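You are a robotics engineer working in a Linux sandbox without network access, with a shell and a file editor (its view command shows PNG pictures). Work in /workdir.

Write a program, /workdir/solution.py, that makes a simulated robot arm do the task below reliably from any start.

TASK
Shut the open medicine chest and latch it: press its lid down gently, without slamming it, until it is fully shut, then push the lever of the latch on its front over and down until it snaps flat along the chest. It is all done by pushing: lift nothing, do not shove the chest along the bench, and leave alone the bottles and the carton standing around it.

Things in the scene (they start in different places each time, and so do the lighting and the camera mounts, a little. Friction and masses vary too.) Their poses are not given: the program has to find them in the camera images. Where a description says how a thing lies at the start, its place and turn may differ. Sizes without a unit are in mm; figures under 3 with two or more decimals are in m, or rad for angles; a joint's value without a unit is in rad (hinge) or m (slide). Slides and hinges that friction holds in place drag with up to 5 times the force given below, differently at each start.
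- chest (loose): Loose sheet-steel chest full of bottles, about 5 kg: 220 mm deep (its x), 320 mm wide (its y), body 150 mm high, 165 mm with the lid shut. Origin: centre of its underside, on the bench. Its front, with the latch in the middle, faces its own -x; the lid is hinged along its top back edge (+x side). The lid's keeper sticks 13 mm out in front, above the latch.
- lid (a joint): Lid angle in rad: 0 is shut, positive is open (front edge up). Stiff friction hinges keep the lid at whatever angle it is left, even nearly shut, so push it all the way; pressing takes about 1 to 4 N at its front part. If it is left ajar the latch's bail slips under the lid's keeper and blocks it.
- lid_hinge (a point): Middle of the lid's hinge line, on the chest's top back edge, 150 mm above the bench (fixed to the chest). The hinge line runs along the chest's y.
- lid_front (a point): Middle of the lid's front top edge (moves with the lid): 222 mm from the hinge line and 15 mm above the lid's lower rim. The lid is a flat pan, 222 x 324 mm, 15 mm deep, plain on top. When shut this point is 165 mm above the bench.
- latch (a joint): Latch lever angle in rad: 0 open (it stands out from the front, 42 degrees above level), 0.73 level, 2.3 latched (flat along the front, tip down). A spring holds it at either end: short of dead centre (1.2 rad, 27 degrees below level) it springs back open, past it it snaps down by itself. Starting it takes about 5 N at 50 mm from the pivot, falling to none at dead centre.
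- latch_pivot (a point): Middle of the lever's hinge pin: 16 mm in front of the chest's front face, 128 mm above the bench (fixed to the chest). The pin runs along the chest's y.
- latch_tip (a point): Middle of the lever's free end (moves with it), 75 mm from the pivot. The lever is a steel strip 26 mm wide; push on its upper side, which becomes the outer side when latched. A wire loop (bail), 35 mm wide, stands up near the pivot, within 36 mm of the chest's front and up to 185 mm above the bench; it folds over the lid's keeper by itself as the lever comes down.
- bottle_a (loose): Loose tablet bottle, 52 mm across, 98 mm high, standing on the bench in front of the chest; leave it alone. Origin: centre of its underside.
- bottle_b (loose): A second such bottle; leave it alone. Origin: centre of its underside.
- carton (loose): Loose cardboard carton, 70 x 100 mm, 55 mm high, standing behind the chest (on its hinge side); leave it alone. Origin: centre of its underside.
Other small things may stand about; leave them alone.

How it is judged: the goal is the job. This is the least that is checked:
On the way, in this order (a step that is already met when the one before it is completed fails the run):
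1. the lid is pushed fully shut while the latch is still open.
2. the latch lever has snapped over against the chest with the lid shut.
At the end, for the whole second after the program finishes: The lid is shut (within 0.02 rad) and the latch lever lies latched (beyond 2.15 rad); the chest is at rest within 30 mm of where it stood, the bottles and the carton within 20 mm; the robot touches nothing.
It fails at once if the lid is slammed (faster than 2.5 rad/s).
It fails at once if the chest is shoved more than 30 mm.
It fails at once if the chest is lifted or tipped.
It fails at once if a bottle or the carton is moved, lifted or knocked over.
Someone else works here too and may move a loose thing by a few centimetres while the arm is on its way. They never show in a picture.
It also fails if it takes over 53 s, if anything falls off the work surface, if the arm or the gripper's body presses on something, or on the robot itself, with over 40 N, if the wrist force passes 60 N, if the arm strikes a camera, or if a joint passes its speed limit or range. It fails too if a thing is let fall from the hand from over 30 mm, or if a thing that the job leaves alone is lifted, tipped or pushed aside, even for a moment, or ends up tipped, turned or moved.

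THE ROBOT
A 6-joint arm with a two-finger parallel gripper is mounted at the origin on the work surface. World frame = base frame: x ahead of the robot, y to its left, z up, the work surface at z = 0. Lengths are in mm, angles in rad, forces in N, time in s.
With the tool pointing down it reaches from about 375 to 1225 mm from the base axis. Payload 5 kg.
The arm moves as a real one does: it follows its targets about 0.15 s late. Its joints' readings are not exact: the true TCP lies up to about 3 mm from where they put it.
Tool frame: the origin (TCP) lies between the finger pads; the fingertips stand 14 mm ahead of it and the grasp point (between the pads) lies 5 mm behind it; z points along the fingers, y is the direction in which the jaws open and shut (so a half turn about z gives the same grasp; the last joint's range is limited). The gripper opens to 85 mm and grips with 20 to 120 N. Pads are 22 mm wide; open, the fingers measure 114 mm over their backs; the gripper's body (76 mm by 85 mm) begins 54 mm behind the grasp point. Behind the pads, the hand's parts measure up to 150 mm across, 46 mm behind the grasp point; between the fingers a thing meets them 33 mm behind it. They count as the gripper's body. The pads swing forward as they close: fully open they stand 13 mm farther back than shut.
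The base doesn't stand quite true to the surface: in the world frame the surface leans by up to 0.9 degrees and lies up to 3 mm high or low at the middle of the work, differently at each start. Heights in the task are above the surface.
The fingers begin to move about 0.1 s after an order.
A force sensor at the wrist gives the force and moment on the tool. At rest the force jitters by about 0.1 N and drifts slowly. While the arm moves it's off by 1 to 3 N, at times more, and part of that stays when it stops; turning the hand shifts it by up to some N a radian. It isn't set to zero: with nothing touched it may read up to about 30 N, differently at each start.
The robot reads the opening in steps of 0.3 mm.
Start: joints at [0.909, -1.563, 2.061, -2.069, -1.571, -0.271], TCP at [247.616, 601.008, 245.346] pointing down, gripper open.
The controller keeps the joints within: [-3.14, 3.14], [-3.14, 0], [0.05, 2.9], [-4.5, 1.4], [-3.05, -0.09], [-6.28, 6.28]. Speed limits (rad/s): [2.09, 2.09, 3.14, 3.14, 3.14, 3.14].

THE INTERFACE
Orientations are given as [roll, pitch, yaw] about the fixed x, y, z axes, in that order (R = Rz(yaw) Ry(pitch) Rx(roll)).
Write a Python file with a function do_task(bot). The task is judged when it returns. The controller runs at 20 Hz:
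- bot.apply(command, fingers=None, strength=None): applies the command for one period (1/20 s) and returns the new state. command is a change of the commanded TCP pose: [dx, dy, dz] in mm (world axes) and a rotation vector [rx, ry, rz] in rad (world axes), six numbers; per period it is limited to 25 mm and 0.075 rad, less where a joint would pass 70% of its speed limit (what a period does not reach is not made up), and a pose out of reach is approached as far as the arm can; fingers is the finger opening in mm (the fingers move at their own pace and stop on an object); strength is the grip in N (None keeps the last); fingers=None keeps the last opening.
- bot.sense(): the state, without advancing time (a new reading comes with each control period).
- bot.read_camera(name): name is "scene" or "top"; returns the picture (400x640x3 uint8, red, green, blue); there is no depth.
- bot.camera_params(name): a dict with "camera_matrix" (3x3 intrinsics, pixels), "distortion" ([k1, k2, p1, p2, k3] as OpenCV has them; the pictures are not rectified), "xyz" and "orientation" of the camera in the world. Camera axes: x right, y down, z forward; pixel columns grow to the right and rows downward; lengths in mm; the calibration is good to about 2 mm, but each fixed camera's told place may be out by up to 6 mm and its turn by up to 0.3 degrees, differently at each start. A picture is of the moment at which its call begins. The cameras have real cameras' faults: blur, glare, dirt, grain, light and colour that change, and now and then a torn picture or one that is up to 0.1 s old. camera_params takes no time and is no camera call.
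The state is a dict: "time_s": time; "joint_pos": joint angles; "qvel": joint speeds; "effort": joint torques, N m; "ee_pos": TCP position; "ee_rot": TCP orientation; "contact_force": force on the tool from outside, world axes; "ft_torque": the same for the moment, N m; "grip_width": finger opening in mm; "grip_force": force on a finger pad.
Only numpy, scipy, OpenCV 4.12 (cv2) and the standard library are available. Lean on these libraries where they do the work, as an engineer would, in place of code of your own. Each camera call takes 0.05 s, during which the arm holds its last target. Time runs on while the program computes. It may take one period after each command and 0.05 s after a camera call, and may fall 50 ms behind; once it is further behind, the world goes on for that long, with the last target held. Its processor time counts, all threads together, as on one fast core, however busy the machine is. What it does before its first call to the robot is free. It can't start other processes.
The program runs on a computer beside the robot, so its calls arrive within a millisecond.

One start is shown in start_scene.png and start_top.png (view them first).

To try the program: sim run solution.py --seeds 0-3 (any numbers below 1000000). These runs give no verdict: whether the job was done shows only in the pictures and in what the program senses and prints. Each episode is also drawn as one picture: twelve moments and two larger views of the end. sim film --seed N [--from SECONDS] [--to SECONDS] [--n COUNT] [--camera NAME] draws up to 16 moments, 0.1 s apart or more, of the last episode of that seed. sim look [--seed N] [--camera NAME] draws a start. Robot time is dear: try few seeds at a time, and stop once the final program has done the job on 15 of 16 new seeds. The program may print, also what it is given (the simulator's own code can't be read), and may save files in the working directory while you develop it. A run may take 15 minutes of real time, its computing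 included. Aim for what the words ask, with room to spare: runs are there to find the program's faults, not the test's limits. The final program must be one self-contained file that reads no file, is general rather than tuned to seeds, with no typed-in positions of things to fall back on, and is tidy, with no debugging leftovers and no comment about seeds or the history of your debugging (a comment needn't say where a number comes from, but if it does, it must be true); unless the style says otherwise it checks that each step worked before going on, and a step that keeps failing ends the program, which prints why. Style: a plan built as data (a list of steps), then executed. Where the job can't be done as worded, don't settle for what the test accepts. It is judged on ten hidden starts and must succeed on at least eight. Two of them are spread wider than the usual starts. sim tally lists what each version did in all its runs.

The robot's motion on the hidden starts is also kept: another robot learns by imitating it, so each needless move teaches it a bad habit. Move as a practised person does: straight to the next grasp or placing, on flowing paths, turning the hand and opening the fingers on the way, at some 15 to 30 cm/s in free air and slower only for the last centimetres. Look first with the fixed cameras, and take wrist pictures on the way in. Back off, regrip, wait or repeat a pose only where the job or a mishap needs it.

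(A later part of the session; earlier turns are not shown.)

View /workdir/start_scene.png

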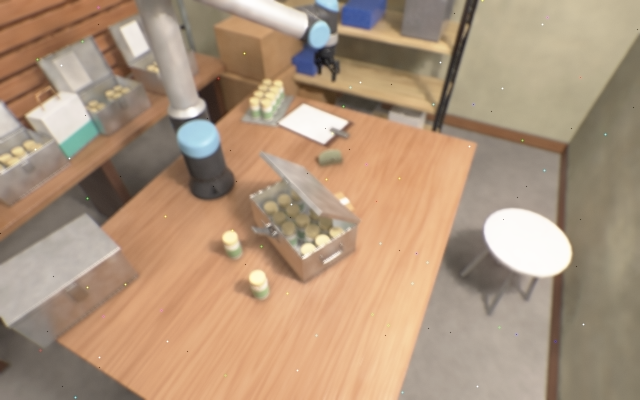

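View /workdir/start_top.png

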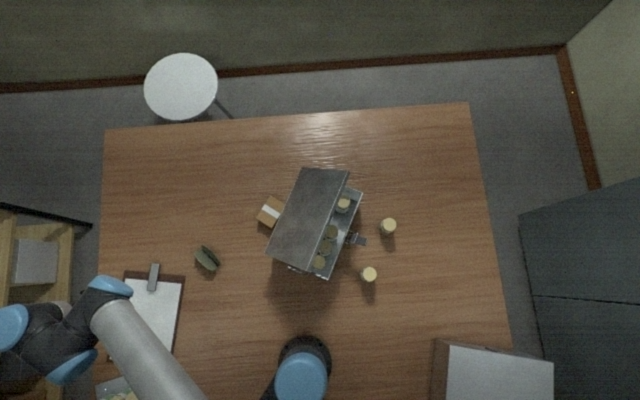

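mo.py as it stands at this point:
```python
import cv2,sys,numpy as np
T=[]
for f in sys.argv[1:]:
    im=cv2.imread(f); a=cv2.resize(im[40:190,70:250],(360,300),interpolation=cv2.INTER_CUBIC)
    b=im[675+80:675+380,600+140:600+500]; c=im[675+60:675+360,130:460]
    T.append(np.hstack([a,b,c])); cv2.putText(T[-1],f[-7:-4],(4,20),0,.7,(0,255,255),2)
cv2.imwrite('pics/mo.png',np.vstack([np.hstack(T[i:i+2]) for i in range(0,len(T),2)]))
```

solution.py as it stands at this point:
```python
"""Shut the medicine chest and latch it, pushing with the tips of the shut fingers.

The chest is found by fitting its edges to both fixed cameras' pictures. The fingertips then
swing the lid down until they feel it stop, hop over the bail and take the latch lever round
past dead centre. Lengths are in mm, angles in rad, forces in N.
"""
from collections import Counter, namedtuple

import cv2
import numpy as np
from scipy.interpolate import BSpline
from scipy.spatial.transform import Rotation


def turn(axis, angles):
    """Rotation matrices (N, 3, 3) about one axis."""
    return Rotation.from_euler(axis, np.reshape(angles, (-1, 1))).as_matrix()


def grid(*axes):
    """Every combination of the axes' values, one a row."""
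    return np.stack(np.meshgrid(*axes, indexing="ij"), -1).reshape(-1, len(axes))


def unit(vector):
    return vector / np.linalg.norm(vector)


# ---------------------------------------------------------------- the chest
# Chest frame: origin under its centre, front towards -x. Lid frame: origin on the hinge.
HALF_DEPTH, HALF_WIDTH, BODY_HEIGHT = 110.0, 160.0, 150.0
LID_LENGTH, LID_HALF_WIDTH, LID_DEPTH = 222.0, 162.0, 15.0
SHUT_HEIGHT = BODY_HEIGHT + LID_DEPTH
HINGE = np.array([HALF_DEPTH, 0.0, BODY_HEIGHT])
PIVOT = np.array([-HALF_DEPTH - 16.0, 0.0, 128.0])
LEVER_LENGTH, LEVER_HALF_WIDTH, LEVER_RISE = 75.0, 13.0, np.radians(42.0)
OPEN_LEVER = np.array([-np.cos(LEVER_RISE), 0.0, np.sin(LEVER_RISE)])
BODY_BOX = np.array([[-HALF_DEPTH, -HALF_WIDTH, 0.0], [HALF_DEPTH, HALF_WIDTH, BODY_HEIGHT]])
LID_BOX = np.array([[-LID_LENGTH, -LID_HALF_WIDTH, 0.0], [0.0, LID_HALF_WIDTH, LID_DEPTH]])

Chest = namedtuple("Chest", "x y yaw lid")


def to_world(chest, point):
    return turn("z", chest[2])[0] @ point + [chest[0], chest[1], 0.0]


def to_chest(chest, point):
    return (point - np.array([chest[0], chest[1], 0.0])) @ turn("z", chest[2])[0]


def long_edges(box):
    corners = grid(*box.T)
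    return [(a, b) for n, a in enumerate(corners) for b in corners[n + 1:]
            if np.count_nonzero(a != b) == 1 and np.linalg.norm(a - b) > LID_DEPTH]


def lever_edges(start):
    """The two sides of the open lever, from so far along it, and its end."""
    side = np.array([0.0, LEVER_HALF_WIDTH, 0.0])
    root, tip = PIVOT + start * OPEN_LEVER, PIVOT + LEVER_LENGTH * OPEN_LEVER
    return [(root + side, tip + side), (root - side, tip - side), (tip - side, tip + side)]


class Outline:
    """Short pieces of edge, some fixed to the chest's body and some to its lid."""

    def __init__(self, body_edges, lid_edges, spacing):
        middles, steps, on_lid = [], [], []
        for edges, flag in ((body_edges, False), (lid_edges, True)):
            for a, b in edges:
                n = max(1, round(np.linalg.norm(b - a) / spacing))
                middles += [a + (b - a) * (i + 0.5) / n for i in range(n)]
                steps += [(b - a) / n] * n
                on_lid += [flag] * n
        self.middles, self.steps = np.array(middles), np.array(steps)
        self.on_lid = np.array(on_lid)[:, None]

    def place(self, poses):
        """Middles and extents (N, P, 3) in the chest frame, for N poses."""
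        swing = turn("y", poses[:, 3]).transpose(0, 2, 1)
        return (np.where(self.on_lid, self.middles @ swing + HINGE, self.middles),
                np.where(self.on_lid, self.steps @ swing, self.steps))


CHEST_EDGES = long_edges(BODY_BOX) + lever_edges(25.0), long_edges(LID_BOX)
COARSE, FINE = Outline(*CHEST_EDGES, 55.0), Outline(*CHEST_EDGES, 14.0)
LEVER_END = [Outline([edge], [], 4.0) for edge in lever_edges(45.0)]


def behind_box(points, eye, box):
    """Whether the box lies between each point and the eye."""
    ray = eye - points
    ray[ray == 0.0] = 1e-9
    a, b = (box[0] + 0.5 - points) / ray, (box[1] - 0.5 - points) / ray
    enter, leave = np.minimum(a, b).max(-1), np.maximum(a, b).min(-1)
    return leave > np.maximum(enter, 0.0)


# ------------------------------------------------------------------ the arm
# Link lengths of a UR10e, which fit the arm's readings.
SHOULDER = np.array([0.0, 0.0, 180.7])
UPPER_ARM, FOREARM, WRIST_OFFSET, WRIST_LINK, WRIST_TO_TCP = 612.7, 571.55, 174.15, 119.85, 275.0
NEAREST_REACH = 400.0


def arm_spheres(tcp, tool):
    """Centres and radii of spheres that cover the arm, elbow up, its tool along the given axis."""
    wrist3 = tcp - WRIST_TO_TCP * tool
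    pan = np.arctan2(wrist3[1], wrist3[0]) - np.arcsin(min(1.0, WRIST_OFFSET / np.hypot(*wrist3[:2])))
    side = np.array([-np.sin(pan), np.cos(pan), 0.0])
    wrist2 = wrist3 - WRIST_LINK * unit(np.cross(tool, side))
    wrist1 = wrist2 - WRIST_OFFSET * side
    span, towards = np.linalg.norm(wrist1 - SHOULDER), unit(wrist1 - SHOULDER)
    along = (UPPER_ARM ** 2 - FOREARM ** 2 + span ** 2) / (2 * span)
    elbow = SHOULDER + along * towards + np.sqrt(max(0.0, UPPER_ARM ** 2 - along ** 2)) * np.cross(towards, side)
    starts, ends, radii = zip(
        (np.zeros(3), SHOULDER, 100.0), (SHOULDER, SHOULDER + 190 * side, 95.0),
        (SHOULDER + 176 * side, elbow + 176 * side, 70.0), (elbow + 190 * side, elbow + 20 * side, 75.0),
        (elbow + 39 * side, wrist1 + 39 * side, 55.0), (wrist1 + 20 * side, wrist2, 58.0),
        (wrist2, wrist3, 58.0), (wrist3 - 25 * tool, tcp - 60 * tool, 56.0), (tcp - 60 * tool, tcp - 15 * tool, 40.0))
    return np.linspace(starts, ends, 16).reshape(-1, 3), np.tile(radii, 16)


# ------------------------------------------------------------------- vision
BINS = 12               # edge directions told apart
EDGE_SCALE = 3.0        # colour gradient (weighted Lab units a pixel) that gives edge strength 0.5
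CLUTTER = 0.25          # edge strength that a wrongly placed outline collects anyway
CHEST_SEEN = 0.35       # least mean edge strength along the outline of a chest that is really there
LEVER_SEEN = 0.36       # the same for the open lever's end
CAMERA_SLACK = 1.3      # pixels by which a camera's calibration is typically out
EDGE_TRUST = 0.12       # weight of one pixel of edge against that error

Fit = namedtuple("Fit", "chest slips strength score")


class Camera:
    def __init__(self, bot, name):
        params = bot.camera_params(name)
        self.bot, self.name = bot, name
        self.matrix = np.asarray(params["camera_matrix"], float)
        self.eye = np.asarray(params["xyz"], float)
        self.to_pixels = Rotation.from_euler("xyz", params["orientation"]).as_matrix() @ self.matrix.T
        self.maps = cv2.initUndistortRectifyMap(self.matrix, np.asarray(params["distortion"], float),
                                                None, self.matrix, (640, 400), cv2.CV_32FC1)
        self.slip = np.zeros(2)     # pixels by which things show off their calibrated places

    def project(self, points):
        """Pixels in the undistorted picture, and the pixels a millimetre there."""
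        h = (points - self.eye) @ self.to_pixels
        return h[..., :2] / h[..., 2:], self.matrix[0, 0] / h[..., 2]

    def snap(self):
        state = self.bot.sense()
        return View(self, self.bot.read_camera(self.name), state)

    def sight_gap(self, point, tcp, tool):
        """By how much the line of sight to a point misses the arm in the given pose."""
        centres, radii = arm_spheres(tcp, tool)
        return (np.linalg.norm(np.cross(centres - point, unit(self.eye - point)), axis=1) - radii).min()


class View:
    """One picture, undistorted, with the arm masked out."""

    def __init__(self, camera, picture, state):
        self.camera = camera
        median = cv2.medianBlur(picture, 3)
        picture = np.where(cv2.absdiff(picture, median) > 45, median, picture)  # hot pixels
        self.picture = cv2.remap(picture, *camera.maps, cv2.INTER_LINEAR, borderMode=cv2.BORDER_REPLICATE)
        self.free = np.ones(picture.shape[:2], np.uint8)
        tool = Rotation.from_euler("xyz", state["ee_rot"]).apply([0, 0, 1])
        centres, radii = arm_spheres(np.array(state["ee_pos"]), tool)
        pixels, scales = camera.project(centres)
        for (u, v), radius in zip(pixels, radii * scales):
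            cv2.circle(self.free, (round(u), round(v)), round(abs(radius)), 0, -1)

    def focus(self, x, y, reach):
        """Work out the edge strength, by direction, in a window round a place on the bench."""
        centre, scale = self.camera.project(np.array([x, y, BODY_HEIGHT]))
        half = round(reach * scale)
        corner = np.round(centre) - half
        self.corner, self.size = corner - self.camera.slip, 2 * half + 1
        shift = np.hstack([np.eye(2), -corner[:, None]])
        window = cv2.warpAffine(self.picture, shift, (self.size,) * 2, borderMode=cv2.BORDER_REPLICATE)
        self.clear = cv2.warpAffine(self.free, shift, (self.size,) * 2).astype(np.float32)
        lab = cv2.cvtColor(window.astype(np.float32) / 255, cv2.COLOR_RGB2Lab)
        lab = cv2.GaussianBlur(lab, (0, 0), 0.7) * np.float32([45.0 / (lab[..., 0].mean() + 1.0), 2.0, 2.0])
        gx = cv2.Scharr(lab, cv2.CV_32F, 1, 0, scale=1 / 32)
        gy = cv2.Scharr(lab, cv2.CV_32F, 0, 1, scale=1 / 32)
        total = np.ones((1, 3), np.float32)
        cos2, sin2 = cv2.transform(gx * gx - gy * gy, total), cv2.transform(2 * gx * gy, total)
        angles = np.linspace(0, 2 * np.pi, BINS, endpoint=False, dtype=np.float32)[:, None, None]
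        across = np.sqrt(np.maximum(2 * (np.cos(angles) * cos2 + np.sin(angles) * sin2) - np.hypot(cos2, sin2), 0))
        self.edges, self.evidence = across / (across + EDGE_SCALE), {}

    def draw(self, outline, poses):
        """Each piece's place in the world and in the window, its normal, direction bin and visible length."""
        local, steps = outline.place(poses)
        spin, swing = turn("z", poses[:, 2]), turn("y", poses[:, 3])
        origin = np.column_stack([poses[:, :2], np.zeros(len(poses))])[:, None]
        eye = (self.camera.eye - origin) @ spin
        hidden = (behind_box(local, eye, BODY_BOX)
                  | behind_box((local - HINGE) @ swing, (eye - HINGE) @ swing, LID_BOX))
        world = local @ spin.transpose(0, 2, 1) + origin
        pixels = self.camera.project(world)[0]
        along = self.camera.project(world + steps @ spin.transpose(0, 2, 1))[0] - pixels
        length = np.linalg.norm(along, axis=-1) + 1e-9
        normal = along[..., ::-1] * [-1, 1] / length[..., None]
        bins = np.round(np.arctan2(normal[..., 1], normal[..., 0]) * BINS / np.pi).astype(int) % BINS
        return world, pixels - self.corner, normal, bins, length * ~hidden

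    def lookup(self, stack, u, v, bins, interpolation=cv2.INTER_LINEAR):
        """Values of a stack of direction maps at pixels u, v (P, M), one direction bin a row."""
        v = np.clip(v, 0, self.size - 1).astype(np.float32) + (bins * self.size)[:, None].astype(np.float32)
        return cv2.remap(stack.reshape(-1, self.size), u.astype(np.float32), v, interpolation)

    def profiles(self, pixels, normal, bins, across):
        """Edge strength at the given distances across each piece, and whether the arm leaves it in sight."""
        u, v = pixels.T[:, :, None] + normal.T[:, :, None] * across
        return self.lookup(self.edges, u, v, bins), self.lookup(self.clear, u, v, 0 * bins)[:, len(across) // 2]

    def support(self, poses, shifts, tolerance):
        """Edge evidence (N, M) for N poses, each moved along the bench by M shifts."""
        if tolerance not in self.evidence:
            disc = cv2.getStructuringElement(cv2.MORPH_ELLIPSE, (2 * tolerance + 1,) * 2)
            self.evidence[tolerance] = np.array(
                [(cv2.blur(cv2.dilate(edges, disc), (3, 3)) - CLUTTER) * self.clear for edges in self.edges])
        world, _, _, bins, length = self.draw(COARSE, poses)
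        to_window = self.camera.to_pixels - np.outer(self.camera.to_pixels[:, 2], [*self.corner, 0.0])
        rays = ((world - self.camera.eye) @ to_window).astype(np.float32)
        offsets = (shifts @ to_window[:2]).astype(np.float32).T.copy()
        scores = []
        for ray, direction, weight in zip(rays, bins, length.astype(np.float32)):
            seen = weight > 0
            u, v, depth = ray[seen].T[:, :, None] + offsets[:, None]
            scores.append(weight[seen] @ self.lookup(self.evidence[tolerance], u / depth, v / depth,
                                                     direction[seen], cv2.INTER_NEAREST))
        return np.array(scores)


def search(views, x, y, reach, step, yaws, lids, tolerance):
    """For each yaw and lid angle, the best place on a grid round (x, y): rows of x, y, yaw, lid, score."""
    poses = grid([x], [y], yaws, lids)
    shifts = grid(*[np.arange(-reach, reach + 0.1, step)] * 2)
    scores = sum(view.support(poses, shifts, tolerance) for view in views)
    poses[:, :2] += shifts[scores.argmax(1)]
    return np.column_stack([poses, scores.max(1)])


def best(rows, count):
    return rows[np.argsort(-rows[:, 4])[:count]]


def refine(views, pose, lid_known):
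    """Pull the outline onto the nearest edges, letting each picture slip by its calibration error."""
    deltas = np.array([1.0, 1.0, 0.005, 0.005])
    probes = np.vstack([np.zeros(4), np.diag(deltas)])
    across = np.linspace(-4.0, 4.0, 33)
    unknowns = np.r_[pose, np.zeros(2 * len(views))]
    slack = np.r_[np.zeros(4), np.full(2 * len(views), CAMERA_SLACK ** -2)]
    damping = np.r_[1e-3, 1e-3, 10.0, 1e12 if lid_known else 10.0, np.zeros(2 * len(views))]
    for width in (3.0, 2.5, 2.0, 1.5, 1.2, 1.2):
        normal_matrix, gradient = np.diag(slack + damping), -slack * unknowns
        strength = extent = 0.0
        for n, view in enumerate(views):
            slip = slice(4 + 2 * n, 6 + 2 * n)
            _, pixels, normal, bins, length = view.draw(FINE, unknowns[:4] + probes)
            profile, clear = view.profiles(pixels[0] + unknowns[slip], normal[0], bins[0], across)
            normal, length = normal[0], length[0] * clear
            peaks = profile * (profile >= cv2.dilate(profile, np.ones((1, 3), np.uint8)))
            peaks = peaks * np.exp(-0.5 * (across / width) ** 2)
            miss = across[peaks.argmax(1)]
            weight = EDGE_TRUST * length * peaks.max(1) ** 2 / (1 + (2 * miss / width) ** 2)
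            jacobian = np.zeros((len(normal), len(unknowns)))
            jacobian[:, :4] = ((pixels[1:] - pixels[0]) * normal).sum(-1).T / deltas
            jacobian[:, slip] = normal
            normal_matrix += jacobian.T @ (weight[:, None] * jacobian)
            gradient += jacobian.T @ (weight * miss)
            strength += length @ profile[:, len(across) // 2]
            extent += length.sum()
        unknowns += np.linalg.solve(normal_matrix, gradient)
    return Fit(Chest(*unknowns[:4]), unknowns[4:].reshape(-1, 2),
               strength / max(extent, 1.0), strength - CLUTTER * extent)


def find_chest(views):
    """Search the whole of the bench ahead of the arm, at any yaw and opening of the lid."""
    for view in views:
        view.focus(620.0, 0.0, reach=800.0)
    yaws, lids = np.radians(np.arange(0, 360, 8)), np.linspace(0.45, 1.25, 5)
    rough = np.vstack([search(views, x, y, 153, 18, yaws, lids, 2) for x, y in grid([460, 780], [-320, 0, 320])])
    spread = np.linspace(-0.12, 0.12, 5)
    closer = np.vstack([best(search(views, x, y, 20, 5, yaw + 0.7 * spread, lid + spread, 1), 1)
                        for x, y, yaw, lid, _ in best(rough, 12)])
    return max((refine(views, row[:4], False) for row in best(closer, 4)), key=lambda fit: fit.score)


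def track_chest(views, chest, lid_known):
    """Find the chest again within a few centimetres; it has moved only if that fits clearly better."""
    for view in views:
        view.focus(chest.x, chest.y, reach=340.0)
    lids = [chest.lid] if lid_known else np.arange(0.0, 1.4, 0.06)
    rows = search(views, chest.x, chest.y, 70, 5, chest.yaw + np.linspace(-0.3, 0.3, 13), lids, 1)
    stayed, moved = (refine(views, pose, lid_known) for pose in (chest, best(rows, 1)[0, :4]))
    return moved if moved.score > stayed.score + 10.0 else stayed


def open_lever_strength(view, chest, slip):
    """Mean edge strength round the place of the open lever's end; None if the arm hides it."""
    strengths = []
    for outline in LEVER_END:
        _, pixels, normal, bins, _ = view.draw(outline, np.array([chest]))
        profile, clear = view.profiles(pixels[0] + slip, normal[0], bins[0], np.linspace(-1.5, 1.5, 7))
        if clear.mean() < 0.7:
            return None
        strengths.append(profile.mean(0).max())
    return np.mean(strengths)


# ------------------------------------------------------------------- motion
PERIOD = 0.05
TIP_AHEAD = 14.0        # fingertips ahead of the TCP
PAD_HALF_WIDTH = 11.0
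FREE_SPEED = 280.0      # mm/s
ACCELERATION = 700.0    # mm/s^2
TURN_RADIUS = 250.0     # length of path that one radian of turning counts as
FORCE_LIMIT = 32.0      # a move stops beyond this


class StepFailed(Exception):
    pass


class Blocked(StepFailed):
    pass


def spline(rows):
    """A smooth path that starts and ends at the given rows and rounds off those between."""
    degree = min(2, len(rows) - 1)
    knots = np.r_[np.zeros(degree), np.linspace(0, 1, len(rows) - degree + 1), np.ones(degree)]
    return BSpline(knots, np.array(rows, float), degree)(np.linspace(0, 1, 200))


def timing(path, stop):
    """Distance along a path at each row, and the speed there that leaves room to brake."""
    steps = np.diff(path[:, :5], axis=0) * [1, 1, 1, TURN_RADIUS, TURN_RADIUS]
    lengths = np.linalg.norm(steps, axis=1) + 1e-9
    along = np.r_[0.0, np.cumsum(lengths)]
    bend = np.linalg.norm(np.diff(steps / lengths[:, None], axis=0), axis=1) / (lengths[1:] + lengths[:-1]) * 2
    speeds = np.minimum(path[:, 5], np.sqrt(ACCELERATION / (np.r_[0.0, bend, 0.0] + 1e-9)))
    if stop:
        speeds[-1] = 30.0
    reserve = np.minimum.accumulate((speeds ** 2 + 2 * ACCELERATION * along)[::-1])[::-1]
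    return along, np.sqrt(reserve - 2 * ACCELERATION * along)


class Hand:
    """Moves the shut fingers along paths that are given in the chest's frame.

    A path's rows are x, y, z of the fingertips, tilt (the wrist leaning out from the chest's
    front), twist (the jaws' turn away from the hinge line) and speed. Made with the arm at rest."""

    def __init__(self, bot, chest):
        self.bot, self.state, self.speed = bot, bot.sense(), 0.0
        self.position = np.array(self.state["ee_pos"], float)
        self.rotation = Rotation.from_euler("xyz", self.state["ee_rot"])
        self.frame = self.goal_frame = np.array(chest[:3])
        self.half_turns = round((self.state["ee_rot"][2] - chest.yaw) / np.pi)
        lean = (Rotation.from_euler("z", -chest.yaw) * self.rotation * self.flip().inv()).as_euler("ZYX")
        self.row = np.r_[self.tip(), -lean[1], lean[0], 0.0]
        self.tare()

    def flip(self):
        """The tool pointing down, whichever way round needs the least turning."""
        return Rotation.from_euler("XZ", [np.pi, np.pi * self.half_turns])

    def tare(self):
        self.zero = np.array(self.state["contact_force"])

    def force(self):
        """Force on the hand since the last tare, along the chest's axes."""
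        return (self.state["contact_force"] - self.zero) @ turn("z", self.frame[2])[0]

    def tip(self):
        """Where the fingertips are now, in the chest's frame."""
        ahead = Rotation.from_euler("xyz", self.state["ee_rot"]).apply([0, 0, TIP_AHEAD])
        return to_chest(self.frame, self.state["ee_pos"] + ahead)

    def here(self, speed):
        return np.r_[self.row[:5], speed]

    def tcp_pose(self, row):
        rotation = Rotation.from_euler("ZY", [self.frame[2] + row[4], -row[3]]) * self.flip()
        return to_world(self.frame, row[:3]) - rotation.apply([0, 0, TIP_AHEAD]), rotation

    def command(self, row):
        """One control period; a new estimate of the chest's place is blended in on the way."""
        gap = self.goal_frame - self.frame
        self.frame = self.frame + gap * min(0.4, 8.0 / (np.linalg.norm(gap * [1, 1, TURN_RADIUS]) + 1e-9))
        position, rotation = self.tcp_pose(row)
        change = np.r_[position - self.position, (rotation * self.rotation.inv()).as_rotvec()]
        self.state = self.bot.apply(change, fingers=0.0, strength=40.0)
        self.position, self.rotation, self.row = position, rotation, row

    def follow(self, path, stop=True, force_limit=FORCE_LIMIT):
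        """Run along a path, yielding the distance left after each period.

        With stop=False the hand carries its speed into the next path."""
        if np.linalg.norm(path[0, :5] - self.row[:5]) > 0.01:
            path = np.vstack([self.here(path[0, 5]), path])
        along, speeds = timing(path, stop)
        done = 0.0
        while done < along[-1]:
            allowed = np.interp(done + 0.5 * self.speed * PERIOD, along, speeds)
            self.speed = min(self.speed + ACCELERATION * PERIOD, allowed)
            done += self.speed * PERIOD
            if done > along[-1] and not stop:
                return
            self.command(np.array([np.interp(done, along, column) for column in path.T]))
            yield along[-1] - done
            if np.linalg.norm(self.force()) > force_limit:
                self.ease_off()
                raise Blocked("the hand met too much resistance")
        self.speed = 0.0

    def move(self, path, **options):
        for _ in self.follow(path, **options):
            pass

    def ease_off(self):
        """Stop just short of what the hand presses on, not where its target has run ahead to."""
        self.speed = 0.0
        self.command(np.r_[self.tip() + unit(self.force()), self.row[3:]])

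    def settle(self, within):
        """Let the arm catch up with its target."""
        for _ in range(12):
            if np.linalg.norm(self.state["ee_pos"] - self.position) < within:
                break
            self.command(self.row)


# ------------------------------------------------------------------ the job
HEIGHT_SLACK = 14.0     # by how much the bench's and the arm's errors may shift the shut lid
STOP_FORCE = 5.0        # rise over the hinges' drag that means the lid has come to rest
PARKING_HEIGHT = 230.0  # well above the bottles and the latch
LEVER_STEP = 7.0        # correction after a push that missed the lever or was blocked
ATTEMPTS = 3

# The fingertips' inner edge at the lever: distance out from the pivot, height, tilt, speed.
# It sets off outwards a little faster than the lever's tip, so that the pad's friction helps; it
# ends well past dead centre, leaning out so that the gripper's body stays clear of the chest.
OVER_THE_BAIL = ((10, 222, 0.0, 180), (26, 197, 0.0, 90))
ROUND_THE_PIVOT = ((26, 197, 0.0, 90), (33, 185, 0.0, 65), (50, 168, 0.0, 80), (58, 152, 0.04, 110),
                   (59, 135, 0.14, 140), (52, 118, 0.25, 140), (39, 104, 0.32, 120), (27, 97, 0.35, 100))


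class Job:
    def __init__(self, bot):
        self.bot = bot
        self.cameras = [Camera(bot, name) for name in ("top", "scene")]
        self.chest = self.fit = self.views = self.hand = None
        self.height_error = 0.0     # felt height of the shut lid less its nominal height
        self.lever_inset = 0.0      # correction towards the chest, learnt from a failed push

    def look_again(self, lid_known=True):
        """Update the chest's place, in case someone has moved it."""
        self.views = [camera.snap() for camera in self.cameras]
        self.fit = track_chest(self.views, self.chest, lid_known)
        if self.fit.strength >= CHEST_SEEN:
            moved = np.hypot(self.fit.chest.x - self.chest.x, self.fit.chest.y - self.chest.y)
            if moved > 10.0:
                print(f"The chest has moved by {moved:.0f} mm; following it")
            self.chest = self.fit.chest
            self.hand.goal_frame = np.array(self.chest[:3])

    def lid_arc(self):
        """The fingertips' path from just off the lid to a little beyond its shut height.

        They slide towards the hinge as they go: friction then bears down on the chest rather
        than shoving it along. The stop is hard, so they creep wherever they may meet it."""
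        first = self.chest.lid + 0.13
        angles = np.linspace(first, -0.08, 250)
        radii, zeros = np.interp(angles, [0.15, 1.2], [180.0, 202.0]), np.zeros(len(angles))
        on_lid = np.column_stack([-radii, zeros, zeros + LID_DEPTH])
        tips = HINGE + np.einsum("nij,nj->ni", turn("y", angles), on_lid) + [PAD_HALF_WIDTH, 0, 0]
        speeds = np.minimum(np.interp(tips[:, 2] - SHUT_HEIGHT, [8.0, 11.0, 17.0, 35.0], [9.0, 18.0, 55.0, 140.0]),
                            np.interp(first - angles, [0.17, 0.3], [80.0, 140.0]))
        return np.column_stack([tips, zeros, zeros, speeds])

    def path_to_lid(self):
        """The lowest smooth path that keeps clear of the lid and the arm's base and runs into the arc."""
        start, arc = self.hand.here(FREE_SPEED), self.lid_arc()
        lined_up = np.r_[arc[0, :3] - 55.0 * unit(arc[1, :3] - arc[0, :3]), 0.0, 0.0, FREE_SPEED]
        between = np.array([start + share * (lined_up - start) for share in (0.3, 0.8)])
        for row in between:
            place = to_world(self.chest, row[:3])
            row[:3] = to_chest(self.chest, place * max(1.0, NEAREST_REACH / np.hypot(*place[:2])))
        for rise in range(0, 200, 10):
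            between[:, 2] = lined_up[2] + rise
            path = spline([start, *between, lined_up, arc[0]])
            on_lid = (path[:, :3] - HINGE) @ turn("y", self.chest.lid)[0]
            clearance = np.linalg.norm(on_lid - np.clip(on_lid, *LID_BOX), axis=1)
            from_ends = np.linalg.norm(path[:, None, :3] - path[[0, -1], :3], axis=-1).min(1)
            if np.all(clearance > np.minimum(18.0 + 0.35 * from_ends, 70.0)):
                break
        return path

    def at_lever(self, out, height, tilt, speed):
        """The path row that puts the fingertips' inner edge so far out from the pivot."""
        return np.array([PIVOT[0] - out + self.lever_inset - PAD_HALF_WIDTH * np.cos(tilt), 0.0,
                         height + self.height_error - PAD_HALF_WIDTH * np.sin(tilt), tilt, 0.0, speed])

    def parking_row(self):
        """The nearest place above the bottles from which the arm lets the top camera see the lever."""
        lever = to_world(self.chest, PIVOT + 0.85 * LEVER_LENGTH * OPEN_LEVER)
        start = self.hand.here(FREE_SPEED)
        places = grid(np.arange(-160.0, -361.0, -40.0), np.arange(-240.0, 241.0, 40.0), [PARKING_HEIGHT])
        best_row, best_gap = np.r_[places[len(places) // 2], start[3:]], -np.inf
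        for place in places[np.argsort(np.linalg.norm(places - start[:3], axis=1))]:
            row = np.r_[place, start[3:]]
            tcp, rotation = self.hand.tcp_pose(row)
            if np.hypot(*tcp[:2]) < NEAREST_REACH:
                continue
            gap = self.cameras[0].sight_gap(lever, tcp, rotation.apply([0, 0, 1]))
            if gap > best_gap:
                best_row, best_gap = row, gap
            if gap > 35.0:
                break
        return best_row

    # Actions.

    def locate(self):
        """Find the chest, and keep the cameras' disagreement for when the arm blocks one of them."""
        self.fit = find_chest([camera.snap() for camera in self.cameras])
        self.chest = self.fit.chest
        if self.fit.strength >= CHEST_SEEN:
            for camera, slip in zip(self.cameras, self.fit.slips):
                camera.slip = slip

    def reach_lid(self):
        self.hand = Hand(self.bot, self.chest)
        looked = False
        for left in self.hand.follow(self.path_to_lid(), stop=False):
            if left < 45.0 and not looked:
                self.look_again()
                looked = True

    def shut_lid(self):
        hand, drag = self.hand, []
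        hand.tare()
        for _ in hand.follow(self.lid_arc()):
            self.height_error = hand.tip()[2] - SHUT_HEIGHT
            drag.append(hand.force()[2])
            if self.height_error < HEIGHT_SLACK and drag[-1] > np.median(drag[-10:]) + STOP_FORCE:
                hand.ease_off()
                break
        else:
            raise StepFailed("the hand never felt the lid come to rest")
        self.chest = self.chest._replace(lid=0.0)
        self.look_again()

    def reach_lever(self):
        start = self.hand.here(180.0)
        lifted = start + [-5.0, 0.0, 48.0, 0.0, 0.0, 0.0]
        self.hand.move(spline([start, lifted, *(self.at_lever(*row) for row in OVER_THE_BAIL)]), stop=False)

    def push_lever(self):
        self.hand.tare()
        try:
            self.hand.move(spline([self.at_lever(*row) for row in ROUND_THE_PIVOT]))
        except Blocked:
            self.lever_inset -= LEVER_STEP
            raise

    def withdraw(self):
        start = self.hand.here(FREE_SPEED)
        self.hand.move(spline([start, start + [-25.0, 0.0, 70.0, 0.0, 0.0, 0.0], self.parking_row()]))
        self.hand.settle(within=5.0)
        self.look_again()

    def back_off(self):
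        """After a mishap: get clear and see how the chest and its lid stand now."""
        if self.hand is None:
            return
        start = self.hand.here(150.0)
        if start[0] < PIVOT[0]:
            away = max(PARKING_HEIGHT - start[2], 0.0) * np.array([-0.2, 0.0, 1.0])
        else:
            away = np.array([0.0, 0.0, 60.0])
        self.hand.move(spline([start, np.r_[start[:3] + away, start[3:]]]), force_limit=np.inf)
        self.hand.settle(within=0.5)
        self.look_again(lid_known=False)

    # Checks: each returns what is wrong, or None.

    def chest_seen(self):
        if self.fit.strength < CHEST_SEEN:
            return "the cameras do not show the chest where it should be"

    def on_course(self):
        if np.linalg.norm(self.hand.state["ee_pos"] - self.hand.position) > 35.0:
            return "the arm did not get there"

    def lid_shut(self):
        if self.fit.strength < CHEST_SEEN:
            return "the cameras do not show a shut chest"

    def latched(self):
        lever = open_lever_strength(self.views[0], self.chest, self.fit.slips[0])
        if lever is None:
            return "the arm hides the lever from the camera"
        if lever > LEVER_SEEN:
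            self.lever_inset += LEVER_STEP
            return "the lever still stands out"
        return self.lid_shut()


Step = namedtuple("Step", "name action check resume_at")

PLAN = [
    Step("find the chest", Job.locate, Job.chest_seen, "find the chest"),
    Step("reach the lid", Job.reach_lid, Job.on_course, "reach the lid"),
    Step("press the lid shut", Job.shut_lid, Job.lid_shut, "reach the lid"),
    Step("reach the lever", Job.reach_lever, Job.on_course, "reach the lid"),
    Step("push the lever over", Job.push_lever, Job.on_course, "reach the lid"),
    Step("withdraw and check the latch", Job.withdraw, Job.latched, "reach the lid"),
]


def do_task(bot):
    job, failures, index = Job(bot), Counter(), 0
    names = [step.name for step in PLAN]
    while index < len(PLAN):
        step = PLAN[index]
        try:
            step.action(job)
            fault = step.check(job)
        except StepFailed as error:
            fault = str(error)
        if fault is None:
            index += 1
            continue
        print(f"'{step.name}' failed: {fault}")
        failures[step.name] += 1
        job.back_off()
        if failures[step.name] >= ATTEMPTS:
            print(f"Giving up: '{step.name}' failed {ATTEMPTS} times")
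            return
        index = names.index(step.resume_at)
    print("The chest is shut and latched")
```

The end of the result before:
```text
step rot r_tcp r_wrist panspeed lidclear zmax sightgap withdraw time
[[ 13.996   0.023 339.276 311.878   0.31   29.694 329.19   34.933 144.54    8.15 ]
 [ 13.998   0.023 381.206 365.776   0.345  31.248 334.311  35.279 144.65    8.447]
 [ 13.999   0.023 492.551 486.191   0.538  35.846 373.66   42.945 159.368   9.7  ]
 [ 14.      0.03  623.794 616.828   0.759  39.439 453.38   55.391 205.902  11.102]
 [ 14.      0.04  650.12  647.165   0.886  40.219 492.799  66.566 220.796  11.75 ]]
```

```bash
cd /workdir; python3 - <<'E'
s=open('solution.py').read()
s=s.replace("max(1.0, NEAREST_REACH / np.hypot(*place[:2]))","max(1.0, PASSING_REACH / np.hypot(*place[:2]))")
s=s.replace("NEAREST_REACH = 400.0\n","NEAREST_REACH = 400.0   # least distance from the base axis at which the hand stops\nPASSING_REACH = 460.0   # paths are bowed out to this on their way past the base\n")
open('solution.py','w').write(s)
E
python3 t5.py; sim run solution.py --seeds 200-207 | grep -v drawn
```

```text
step rot r_tcp r_wrist panspeed lidclear zmax sightgap withdraw time
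[[ 13.996   0.023 364.512 311.878   0.31   29.694 329.19   34.933 144.54    8.15 ]
 [ 13.998   0.023 396.015 385.381   0.345  31.243 334.311  35.279 144.642   8.447]
 [ 13.999   0.023 492.551 486.191   0.538  36.059 373.718  42.945 159.4     9.7  ]
 [ 14.      0.03  623.794 616.828   0.721  39.495 453.38   55.391 205.832  11.055]
 [ 14.      0.04  650.12  647.165   0.808  40.219 492.799  66.566 220.783  11.75 ]]
seed 200: ran (11.51 s, 0.61 s of it while the program computed)
  peaks (forces smoothed over 0.04 s; joint_speed as a share of its limit): {'wrist_N': 18.59, 'joint_speed': 0.26}
  printed:
    The chest is shut and latched
seed 201: ran (11.47 s, 0.62 s of it while the program computed)
  peaks (forces smoothed over 0.04 s; joint_speed as a share of its limit): {'wrist_N': 24.95, 'joint_speed': 0.28}
  printed:
    The chest is shut and latched
seed 202: ran (11.75 s, 0.6 s of it while the program computed)
  peaks (forces smoothed over 0.04 s; joint_speed as a share of its limit): {'wrist_N': 24.68, 'joint_speed': 0.29}
  printed:
    The chest is shut and latched
seed 203: ran (11.62 s, 0.62 s of it while the program computed)
  peaks (forces smoothed over 0.04 s; joint_speed as a share of its limit): {'wrist_N': 23.31, 'joint_speed': 0.32}
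  printed:
    The chest is shut and latched
seed 204: ran (11.75 s, 0.65 s of it while the program computed)
  peaks (forces smoothed over 0.04 s; joint_speed as a share of its limit): {'wrist_N': 16.36, 'joint_speed': 0.3}
  printed:
    The chest is shut and latched
seed 205: ran (12.7 s, 0.65 s of it while the program computed)
  peaks (forces smoothed over 0.04 s; joint_speed as a share of its limit): {'wrist_N': 25.87, 'joint_speed': 0.31}
  printed:
    The chest is shut and latched
seed 206: ran (12.66 s, 0.66 s of it while the program computed)
  peaks (forces smoothed over 0.04 s; joint_speed as a share of its limit): {'wrist_N': 18.3, 'joint_speed': 0.31}
  printed:
    The chest is shut and latched
seed 207: ran (11.21 s, 0.61 s of it while the program computed)
  peaks (forces smoothed over 0.04 s; joint_speed as a share of its limit): {'wrist_N': 24.64, 'joint_speed': 0.31}
  printed:
    The chest is shut and latched
8 run
```

```bash
cd /workdir; python3 mo.py pics/film_*_20[0-7].png; cp pics/mo.png pics/mo1.png; sim run solution.py --seeds 208-215 | grep -v drawn; python3 mo.py pics/film_*_20[89].png pics/film_*_21?.png
```

View /workdir/pics/mo1.png

View /workdir/pics/mo.png

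```text
seed 208: ran (12.18 s, 0.58 s of it while the program computed)
  peaks (forces smoothed over 0.04 s; joint_speed as a share of its limit): {'wrist_N': 25.82, 'joint_speed': 0.26}
  printed:
    The chest is shut and latched
seed 209: ran (12.66 s, 0.61 s of it while the program computed)
  peaks (forces smoothed over 0.04 s; joint_speed as a share of its limit): {'wrist_N': 17.05, 'joint_speed': 0.34}
  printed:
    The chest is shut and latched
seed 210: ran (11.92 s, 0.62 s of it while the program computed)
  peaks (forces smoothed over 0.04 s; joint_speed as a share of its limit): {'wrist_N': 18.74, 'joint_speed': 0.23}
  printed:
    The chest is shut and latched
seed 211: ran (12.87 s, 0.62 s of it while the program computed)
  peaks (forces smoothed over 0.04 s; joint_speed as a share of its limit): {'wrist_N': 19.82, 'joint_speed': 0.34}
  printed:
    The chest is shut and latched
seed 212: ran (12.18 s, 0.58 s of it while the program computed)
  peaks (forces smoothed over 0.04 s; joint_speed as a share of its limit): {'wrist_N': 26.12, 'joint_speed': 0.32}
  printed:
    The chest is shut and latched
seed 213: ran (11.68 s, 0.58 s of it while the program computed)
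  peaks (forces smoothed over 0.04 s; joint_speed as a share of its limit): {'wrist_N': 16.04, 'joint_speed': 0.27}
  printed:
    The chest is shut and latched
seed 214: ran (11.47 s, 0.57 s of it while the program computed)
  peaks (forces smoothed over 0.04 s; joint_speed as a share of its limit): {'wrist_N': 23.81, 'joint_speed': 0.33}
  printed:
    The chest is shut and latched
seed 215: ran (12.03 s, 0.58 s of it while the program computed)
  peaks (forces smoothed over 0.04 s; joint_speed as a share of its limit): {'wrist_N': 20.19, 'joint_speed': 0.27}
  printed:
    The chest is shut and latched
8 run
```

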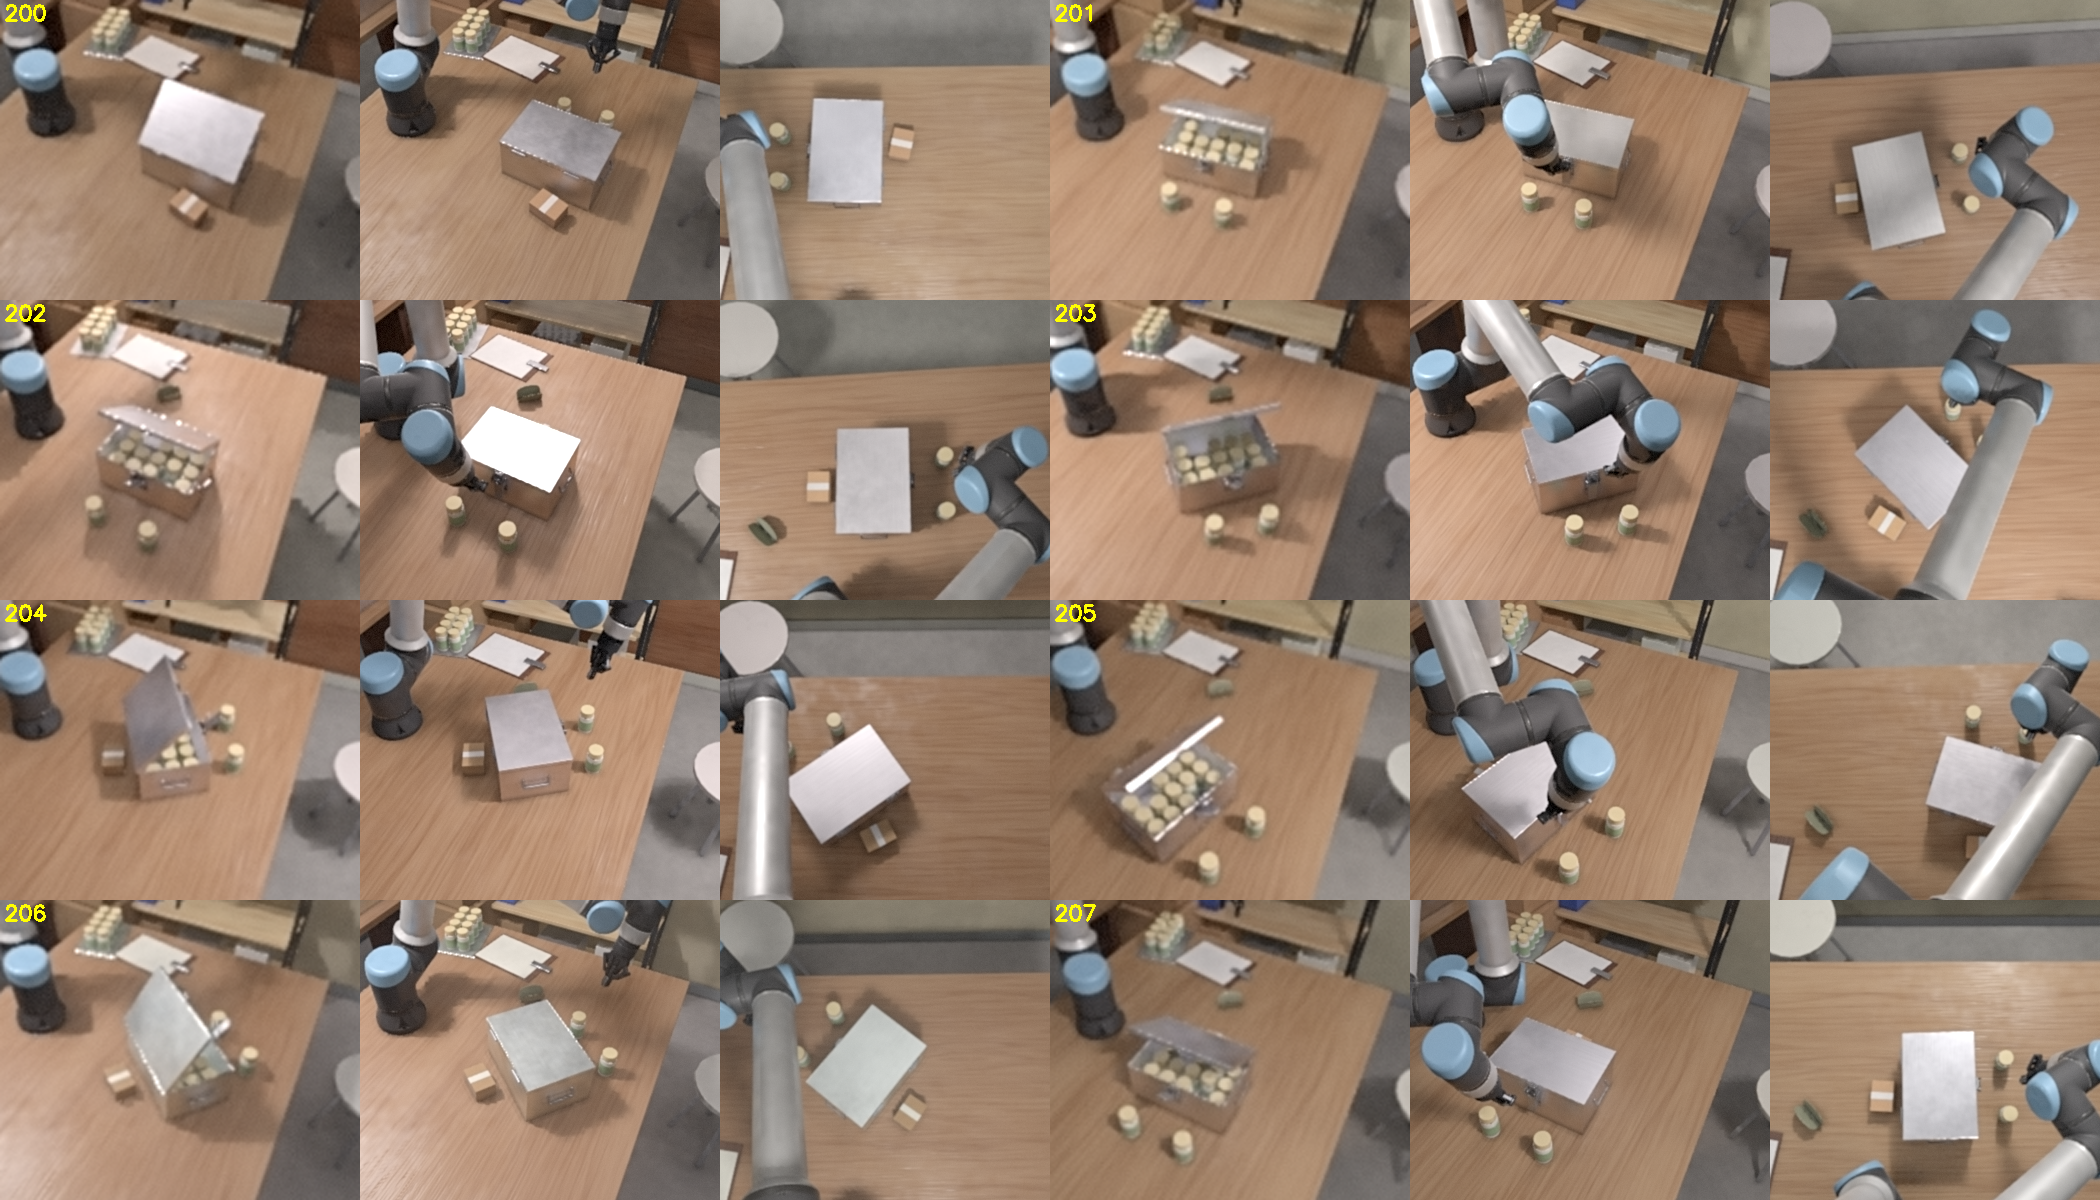

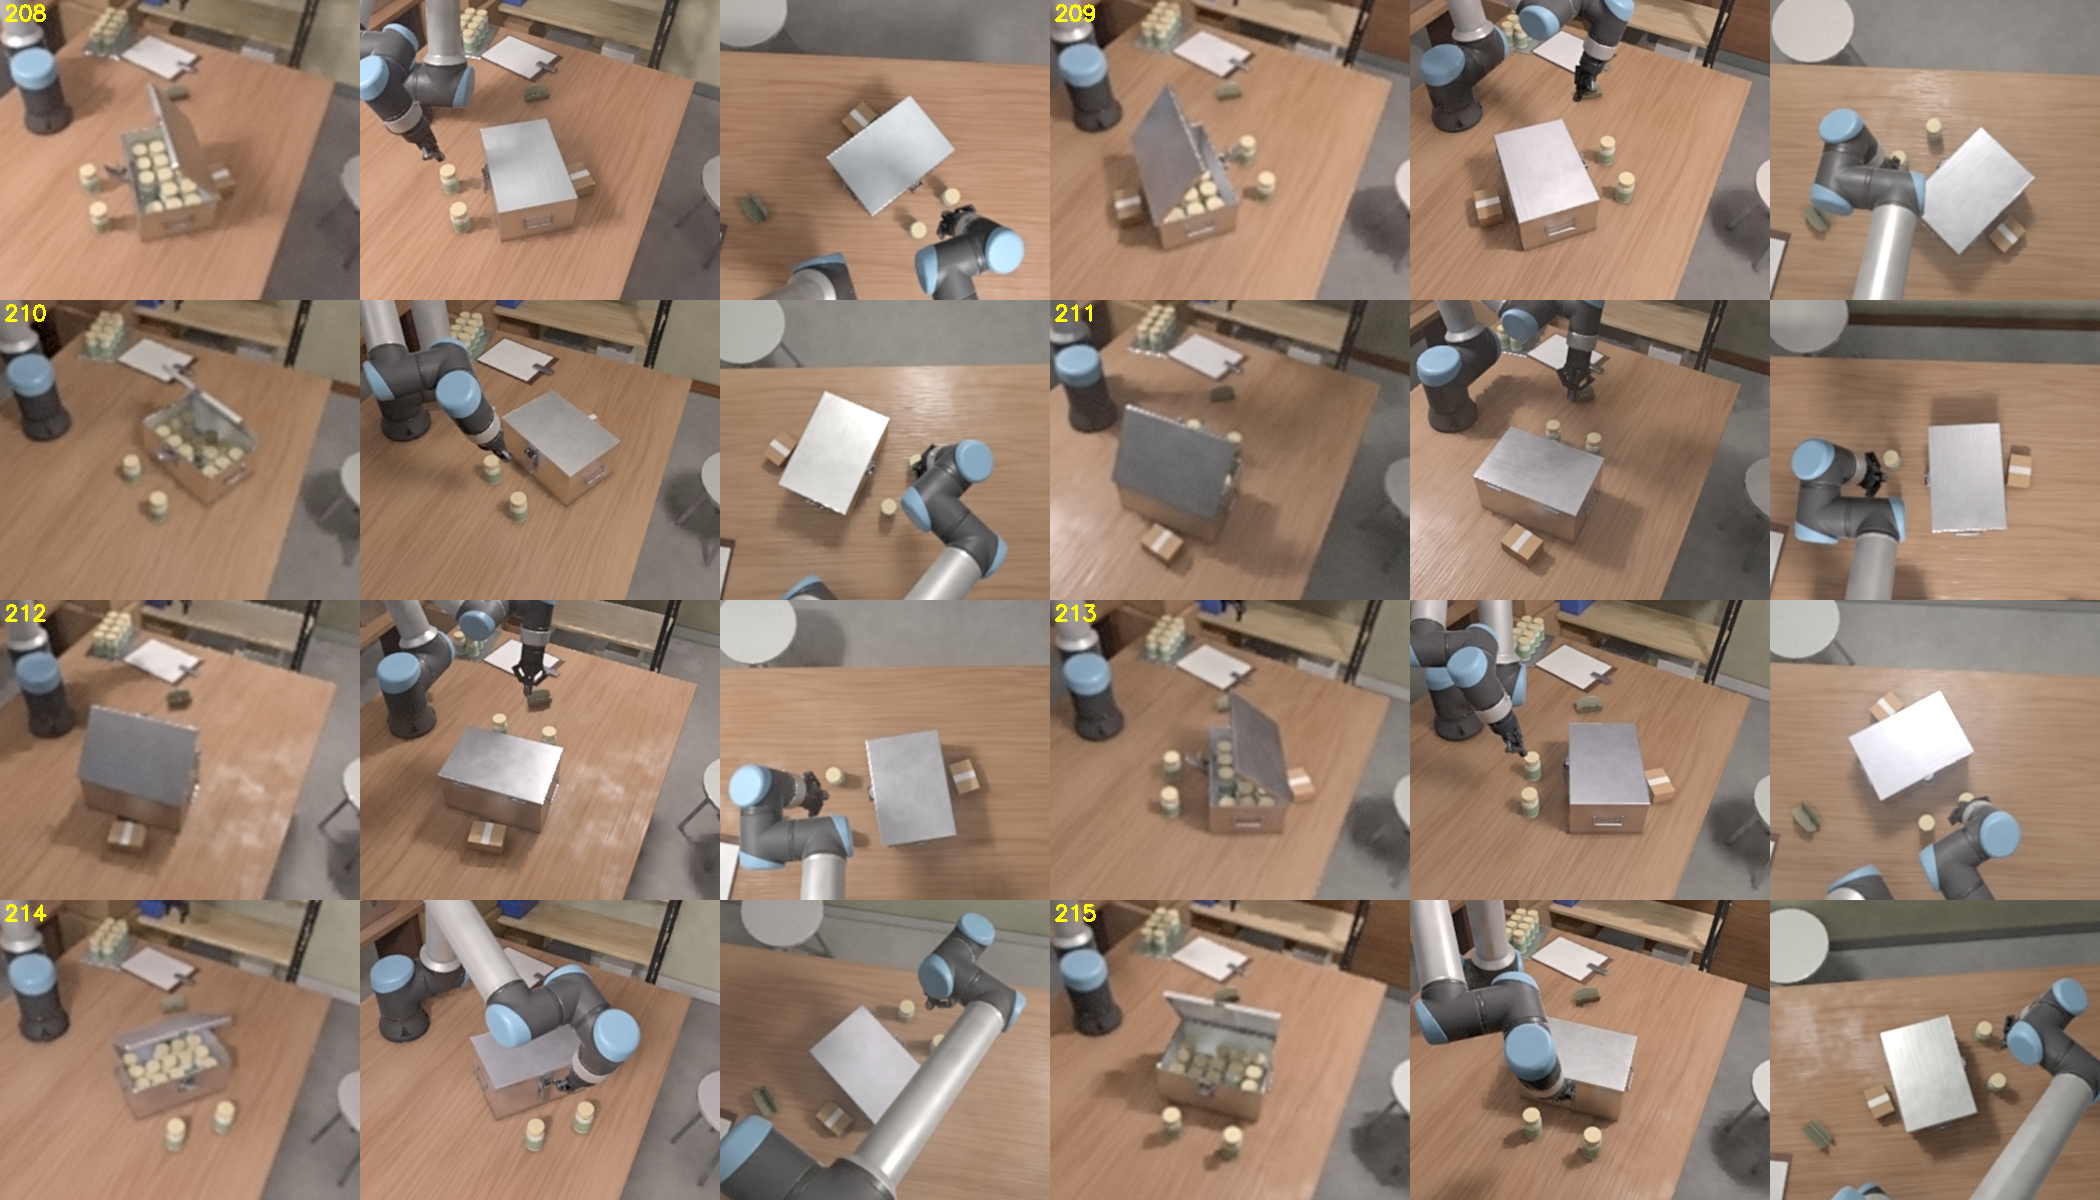

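```bash
cd /workdir; mkdir -p dev_files; for f in *.py *.sh *.pkl data runs __pycache__; do [ $f != solution.py ] && mv $f dev_files/; done; ls; grep -nE "seed|open\(|pickle|print" solution.py; sim tally | tail -20; sed -n '/the job/,$p' solution.py | tail -125
```

```text
dev_files
pics
solution.py
start_scene.png
start_top.png
476:                print(f"The chest has moved by {moved:.0f} mm; following it")
648:        print(f"'{step.name}' failed: {fault}")
652:            print(f"Giving up: '{step.name}' failed {ATTEMPTS} times")
655:    print("The chest is shut and latched")
version 1, capture.py: 4 runs, on seeds 0-3; peak wrist force 0 N, highest fall 0 mm, largest shift of a thing to be left alone 0 mm
version 2, capture.py: 20 runs, on seeds 4-23; peak wrist force 0 N, highest fall 0 mm, largest shift of a thing to be left alone 0 mm
version 3, trial.py: 1 runs, on seeds 4; peak wrist force 43 N, highest fall 0 mm, largest shift of a thing to be left alone 0 mm
version 4, trial.py: 1 runs, on seeds 7; peak wrist force 15 N, highest fall 0 mm, largest shift of a thing to be left alone 0 mm
version 5, trial.py: 6 runs, on seeds 0-4,17; peak wrist force 27 N, highest fall 0 mm, largest shift of a thing to be left alone 0 mm
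version 6, trial.py: 1 runs, on seeds 5; peak wrist force 16 N, highest fall 0 mm, largest shift of a thing to be left alone 0 mm
version 7, trial.py: 1 runs, on seeds 3; peak wrist force 25 N, highest fall 0 mm, largest shift of a thing to be left alone 0 mm
version 8, trial.py: 1 runs, on seeds 6; peak wrist force 23 N, highest fall 0 mm, largest shift of a thing to be left alone 0 mm
version 9, trial.py: 1 runs, on seeds 2; peak wrist force 23 N, highest fall 0 mm, largest shift of a thing to be left alone 0 mm
version 10, solution.py: 8 runs, on seeds 100-107; peak wrist force 26 N, highest fall 0 mm, largest shift of a thing to be left alone 0 mm
version 11, trial.py: 1 runs, on seeds 105; peak wrist force 17 N, highest fall 0 mm, largest shift of a thing to be left alone 0 mm
version 12, solution.py as it stands: 16 runs, on seeds 200-215; peak wrist force 26 N, highest fall 0 mm, largest shift of a thing to be left alone 0 mm
            if gap > 35.0:
                break
        return best_row

    # Actions.

    def locate(self):
        """Find the chest, and keep the cameras' disagreement for when the arm blocks one of them."""
        self.fit = find_chest([camera.snap() for camera in self.cameras])
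        self.chest = self.fit.chest
        if self.fit.strength >= CHEST_SEEN:
            for camera, slip in zip(self.cameras, self.fit.slips):
                camera.slip = slip

    def reach_lid(self):
        self.hand = Hand(self.bot, self.chest)
        looked = False
        for left in self.hand.follow(self.path_to_lid(), stop=False):
            if left < 45.0 and not looked:
                self.look_again()
                looked = True

    def shut_lid(self):
        hand, drag = self.hand, []
        hand.tare()
        for _ in hand.follow(self.lid_arc()):
            self.height_error = hand.tip()[2] - SHUT_HEIGHT
            drag.append(hand.force()[2])
            if self.height_error < HEIGHT_SLACK and drag[-1] > np.median(drag[-10:]) + STOP_FORCE:
                hand.ease_off()
                break
        else:
            raise StepFailed("the hand never felt the lid come to rest")
        self.chest = self.chest._replace(lid=0.0)
        self.look_again()

    def reach_lever(self):
        start = self.hand.here(180.0)
        lifted = start + [-5.0, 0.0, 48.0, 0.0, 0.0, 0.0]
        self.hand.move(spline([start, lifted, *(self.at_lever(*row) for row in OVER_THE_BAIL)]), stop=False)

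    def push_lever(self):
        self.hand.tare()
        try:
            self.hand.move(spline([self.at_lever(*row) for row in ROUND_THE_PIVOT]))
        except Blocked:
            self.lever_inset -= LEVER_STEP
            raise

    def withdraw(self):
        start = self.hand.here(FREE_SPEED)
        self.hand.move(spline([start, start + [-25.0, 0.0, 70.0, 0.0, 0.0, 0.0], self.parking_row()]))
        self.hand.settle(within=5.0)
        self.look_again()

    def back_off(self):
        """After a mishap: get clear and see how the chest and its lid stand now."""
        if self.hand is None:
            return
        start = self.hand.here(150.0)
        if start[0] < PIVOT[0]:
            away = max(PARKING_HEIGHT - start[2], 0.0) * np.array([-0.2, 0.0, 1.0])
        else:
            away = np.array([0.0, 0.0, 60.0])
        self.hand.move(spline([start, np.r_[start[:3] + away, start[3:]]]), force_limit=np.inf)
        self.hand.settle(within=0.5)
        self.look_again(lid_known=False)

    # Checks: each returns what is wrong, or None.

    def chest_seen(self):
        if self.fit.strength < CHEST_SEEN:
            return "the cameras do not show the chest where it should be"

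    def on_course(self):
        if np.linalg.norm(self.hand.state["ee_pos"] - self.hand.position) > 35.0:
            return "the arm did not get there"

    def lid_shut(self):
        if self.fit.strength < CHEST_SEEN:
            return "the cameras do not show a shut chest"

    def latched(self):
        lever = open_lever_strength(self.views[0], self.chest, self.fit.slips[0])
        if lever is None:
            return "the arm hides the lever from the camera"
        if lever > LEVER_SEEN:
            self.lever_inset += LEVER_STEP
            return "the lever still stands out"
        return self.lid_shut()


Step = namedtuple("Step", "name action check resume_at")

PLAN = [
    Step("find the chest", Job.locate, Job.chest_seen, "find the chest"),
    Step("reach the lid", Job.reach_lid, Job.on_course, "reach the lid"),
    Step("press the lid shut", Job.shut_lid, Job.lid_shut, "reach the lid"),
    Step("reach the lever", Job.reach_lever, Job.on_course, "reach the lid"),
    Step("push the lever over", Job.push_lever, Job.on_course, "reach the lid"),
    Step("withdraw and check the latch", Job.withdraw, Job.latched, "reach the lid"),
]


def do_task(bot):
    job, failures, index = Job(bot), Counter(), 0
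    names = [step.name for step in PLAN]
    while index < len(PLAN):
        step = PLAN[index]
        try:
            step.action(job)
            fault = step.check(job)
        except StepFailed as error:
            fault = str(error)
        if fault is None:
            index += 1
            continue
        print(f"'{step.name}' failed: {fault}")
        failures[step.name] += 1
        job.back_off()
        if failures[step.name] >= ATTEMPTS:
            print(f"Giving up: '{step.name}' failed {ATTEMPTS} times")
            return
        index = names.index(step.resume_at)
    print("The chest is shut and latched")
mv: cannot stat '__pycache__': No such file or directory
```

```bash
cd /workdir/dev_files; sed -n '1,/^S.Job.look_again/p' t5.py > t6.py; cat >> t6.py <<'E'
for upto in range(1,6):
    b=B(); b.press=False; j=S.Job(b); j.chest=S.Chest(550,-50,1.,.9)
    for st in S.PLAN[1:upto+1]:
        b.press=st.action is S.Job.shut_lid; st.action(j)
    b.press=False; a=j.hand.tip(); j.back_off(); m=j.hand.tip(); j.reach_lid()
    print(st.name,a.round(),m.round(),j.hand.tip().round(),max(np.linalg.norm(l[0][:3]) for l in b.L).round(1))
E
PYTHONPATH=/workdir python3 -B t6.py
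```

```text
Traceback (most recent call last):
  File "/workdir/dev_files/t6.py", line 1, in <module>
    import numpy as np,pickle,solution as S
  File "/workdir/solution.py", line 9, in <module>
    import cv2
ModuleNotFoundError: No module named 'cv2'
```

```bash
cd /workdir/dev_files; PYTHONPATH=/workdir:$PYTHONPATH python3 -B t6.py
```

```text
reach the lid [ 33.   0. 329.] [ 33.   0. 389.] [ 33.   0. 328.] 14.0
press the lid shut [-59.  -0. 167.] [-59.  -0. 227.] [-55.  -0. 192.] 14.0
reach the lever [-162.   -0.  200.] [-168.    0.  230.] [-55.  -0. 192.] 14.0
push the lever over [-163.   -0.   94.] [-191.   -0.  230.] [-55.  -0. 190.] 14.0
withdraw and check the latch [-240.    0.  230.] [-240.    0.  230.] [-56.  -0. 188.] 14.0
```

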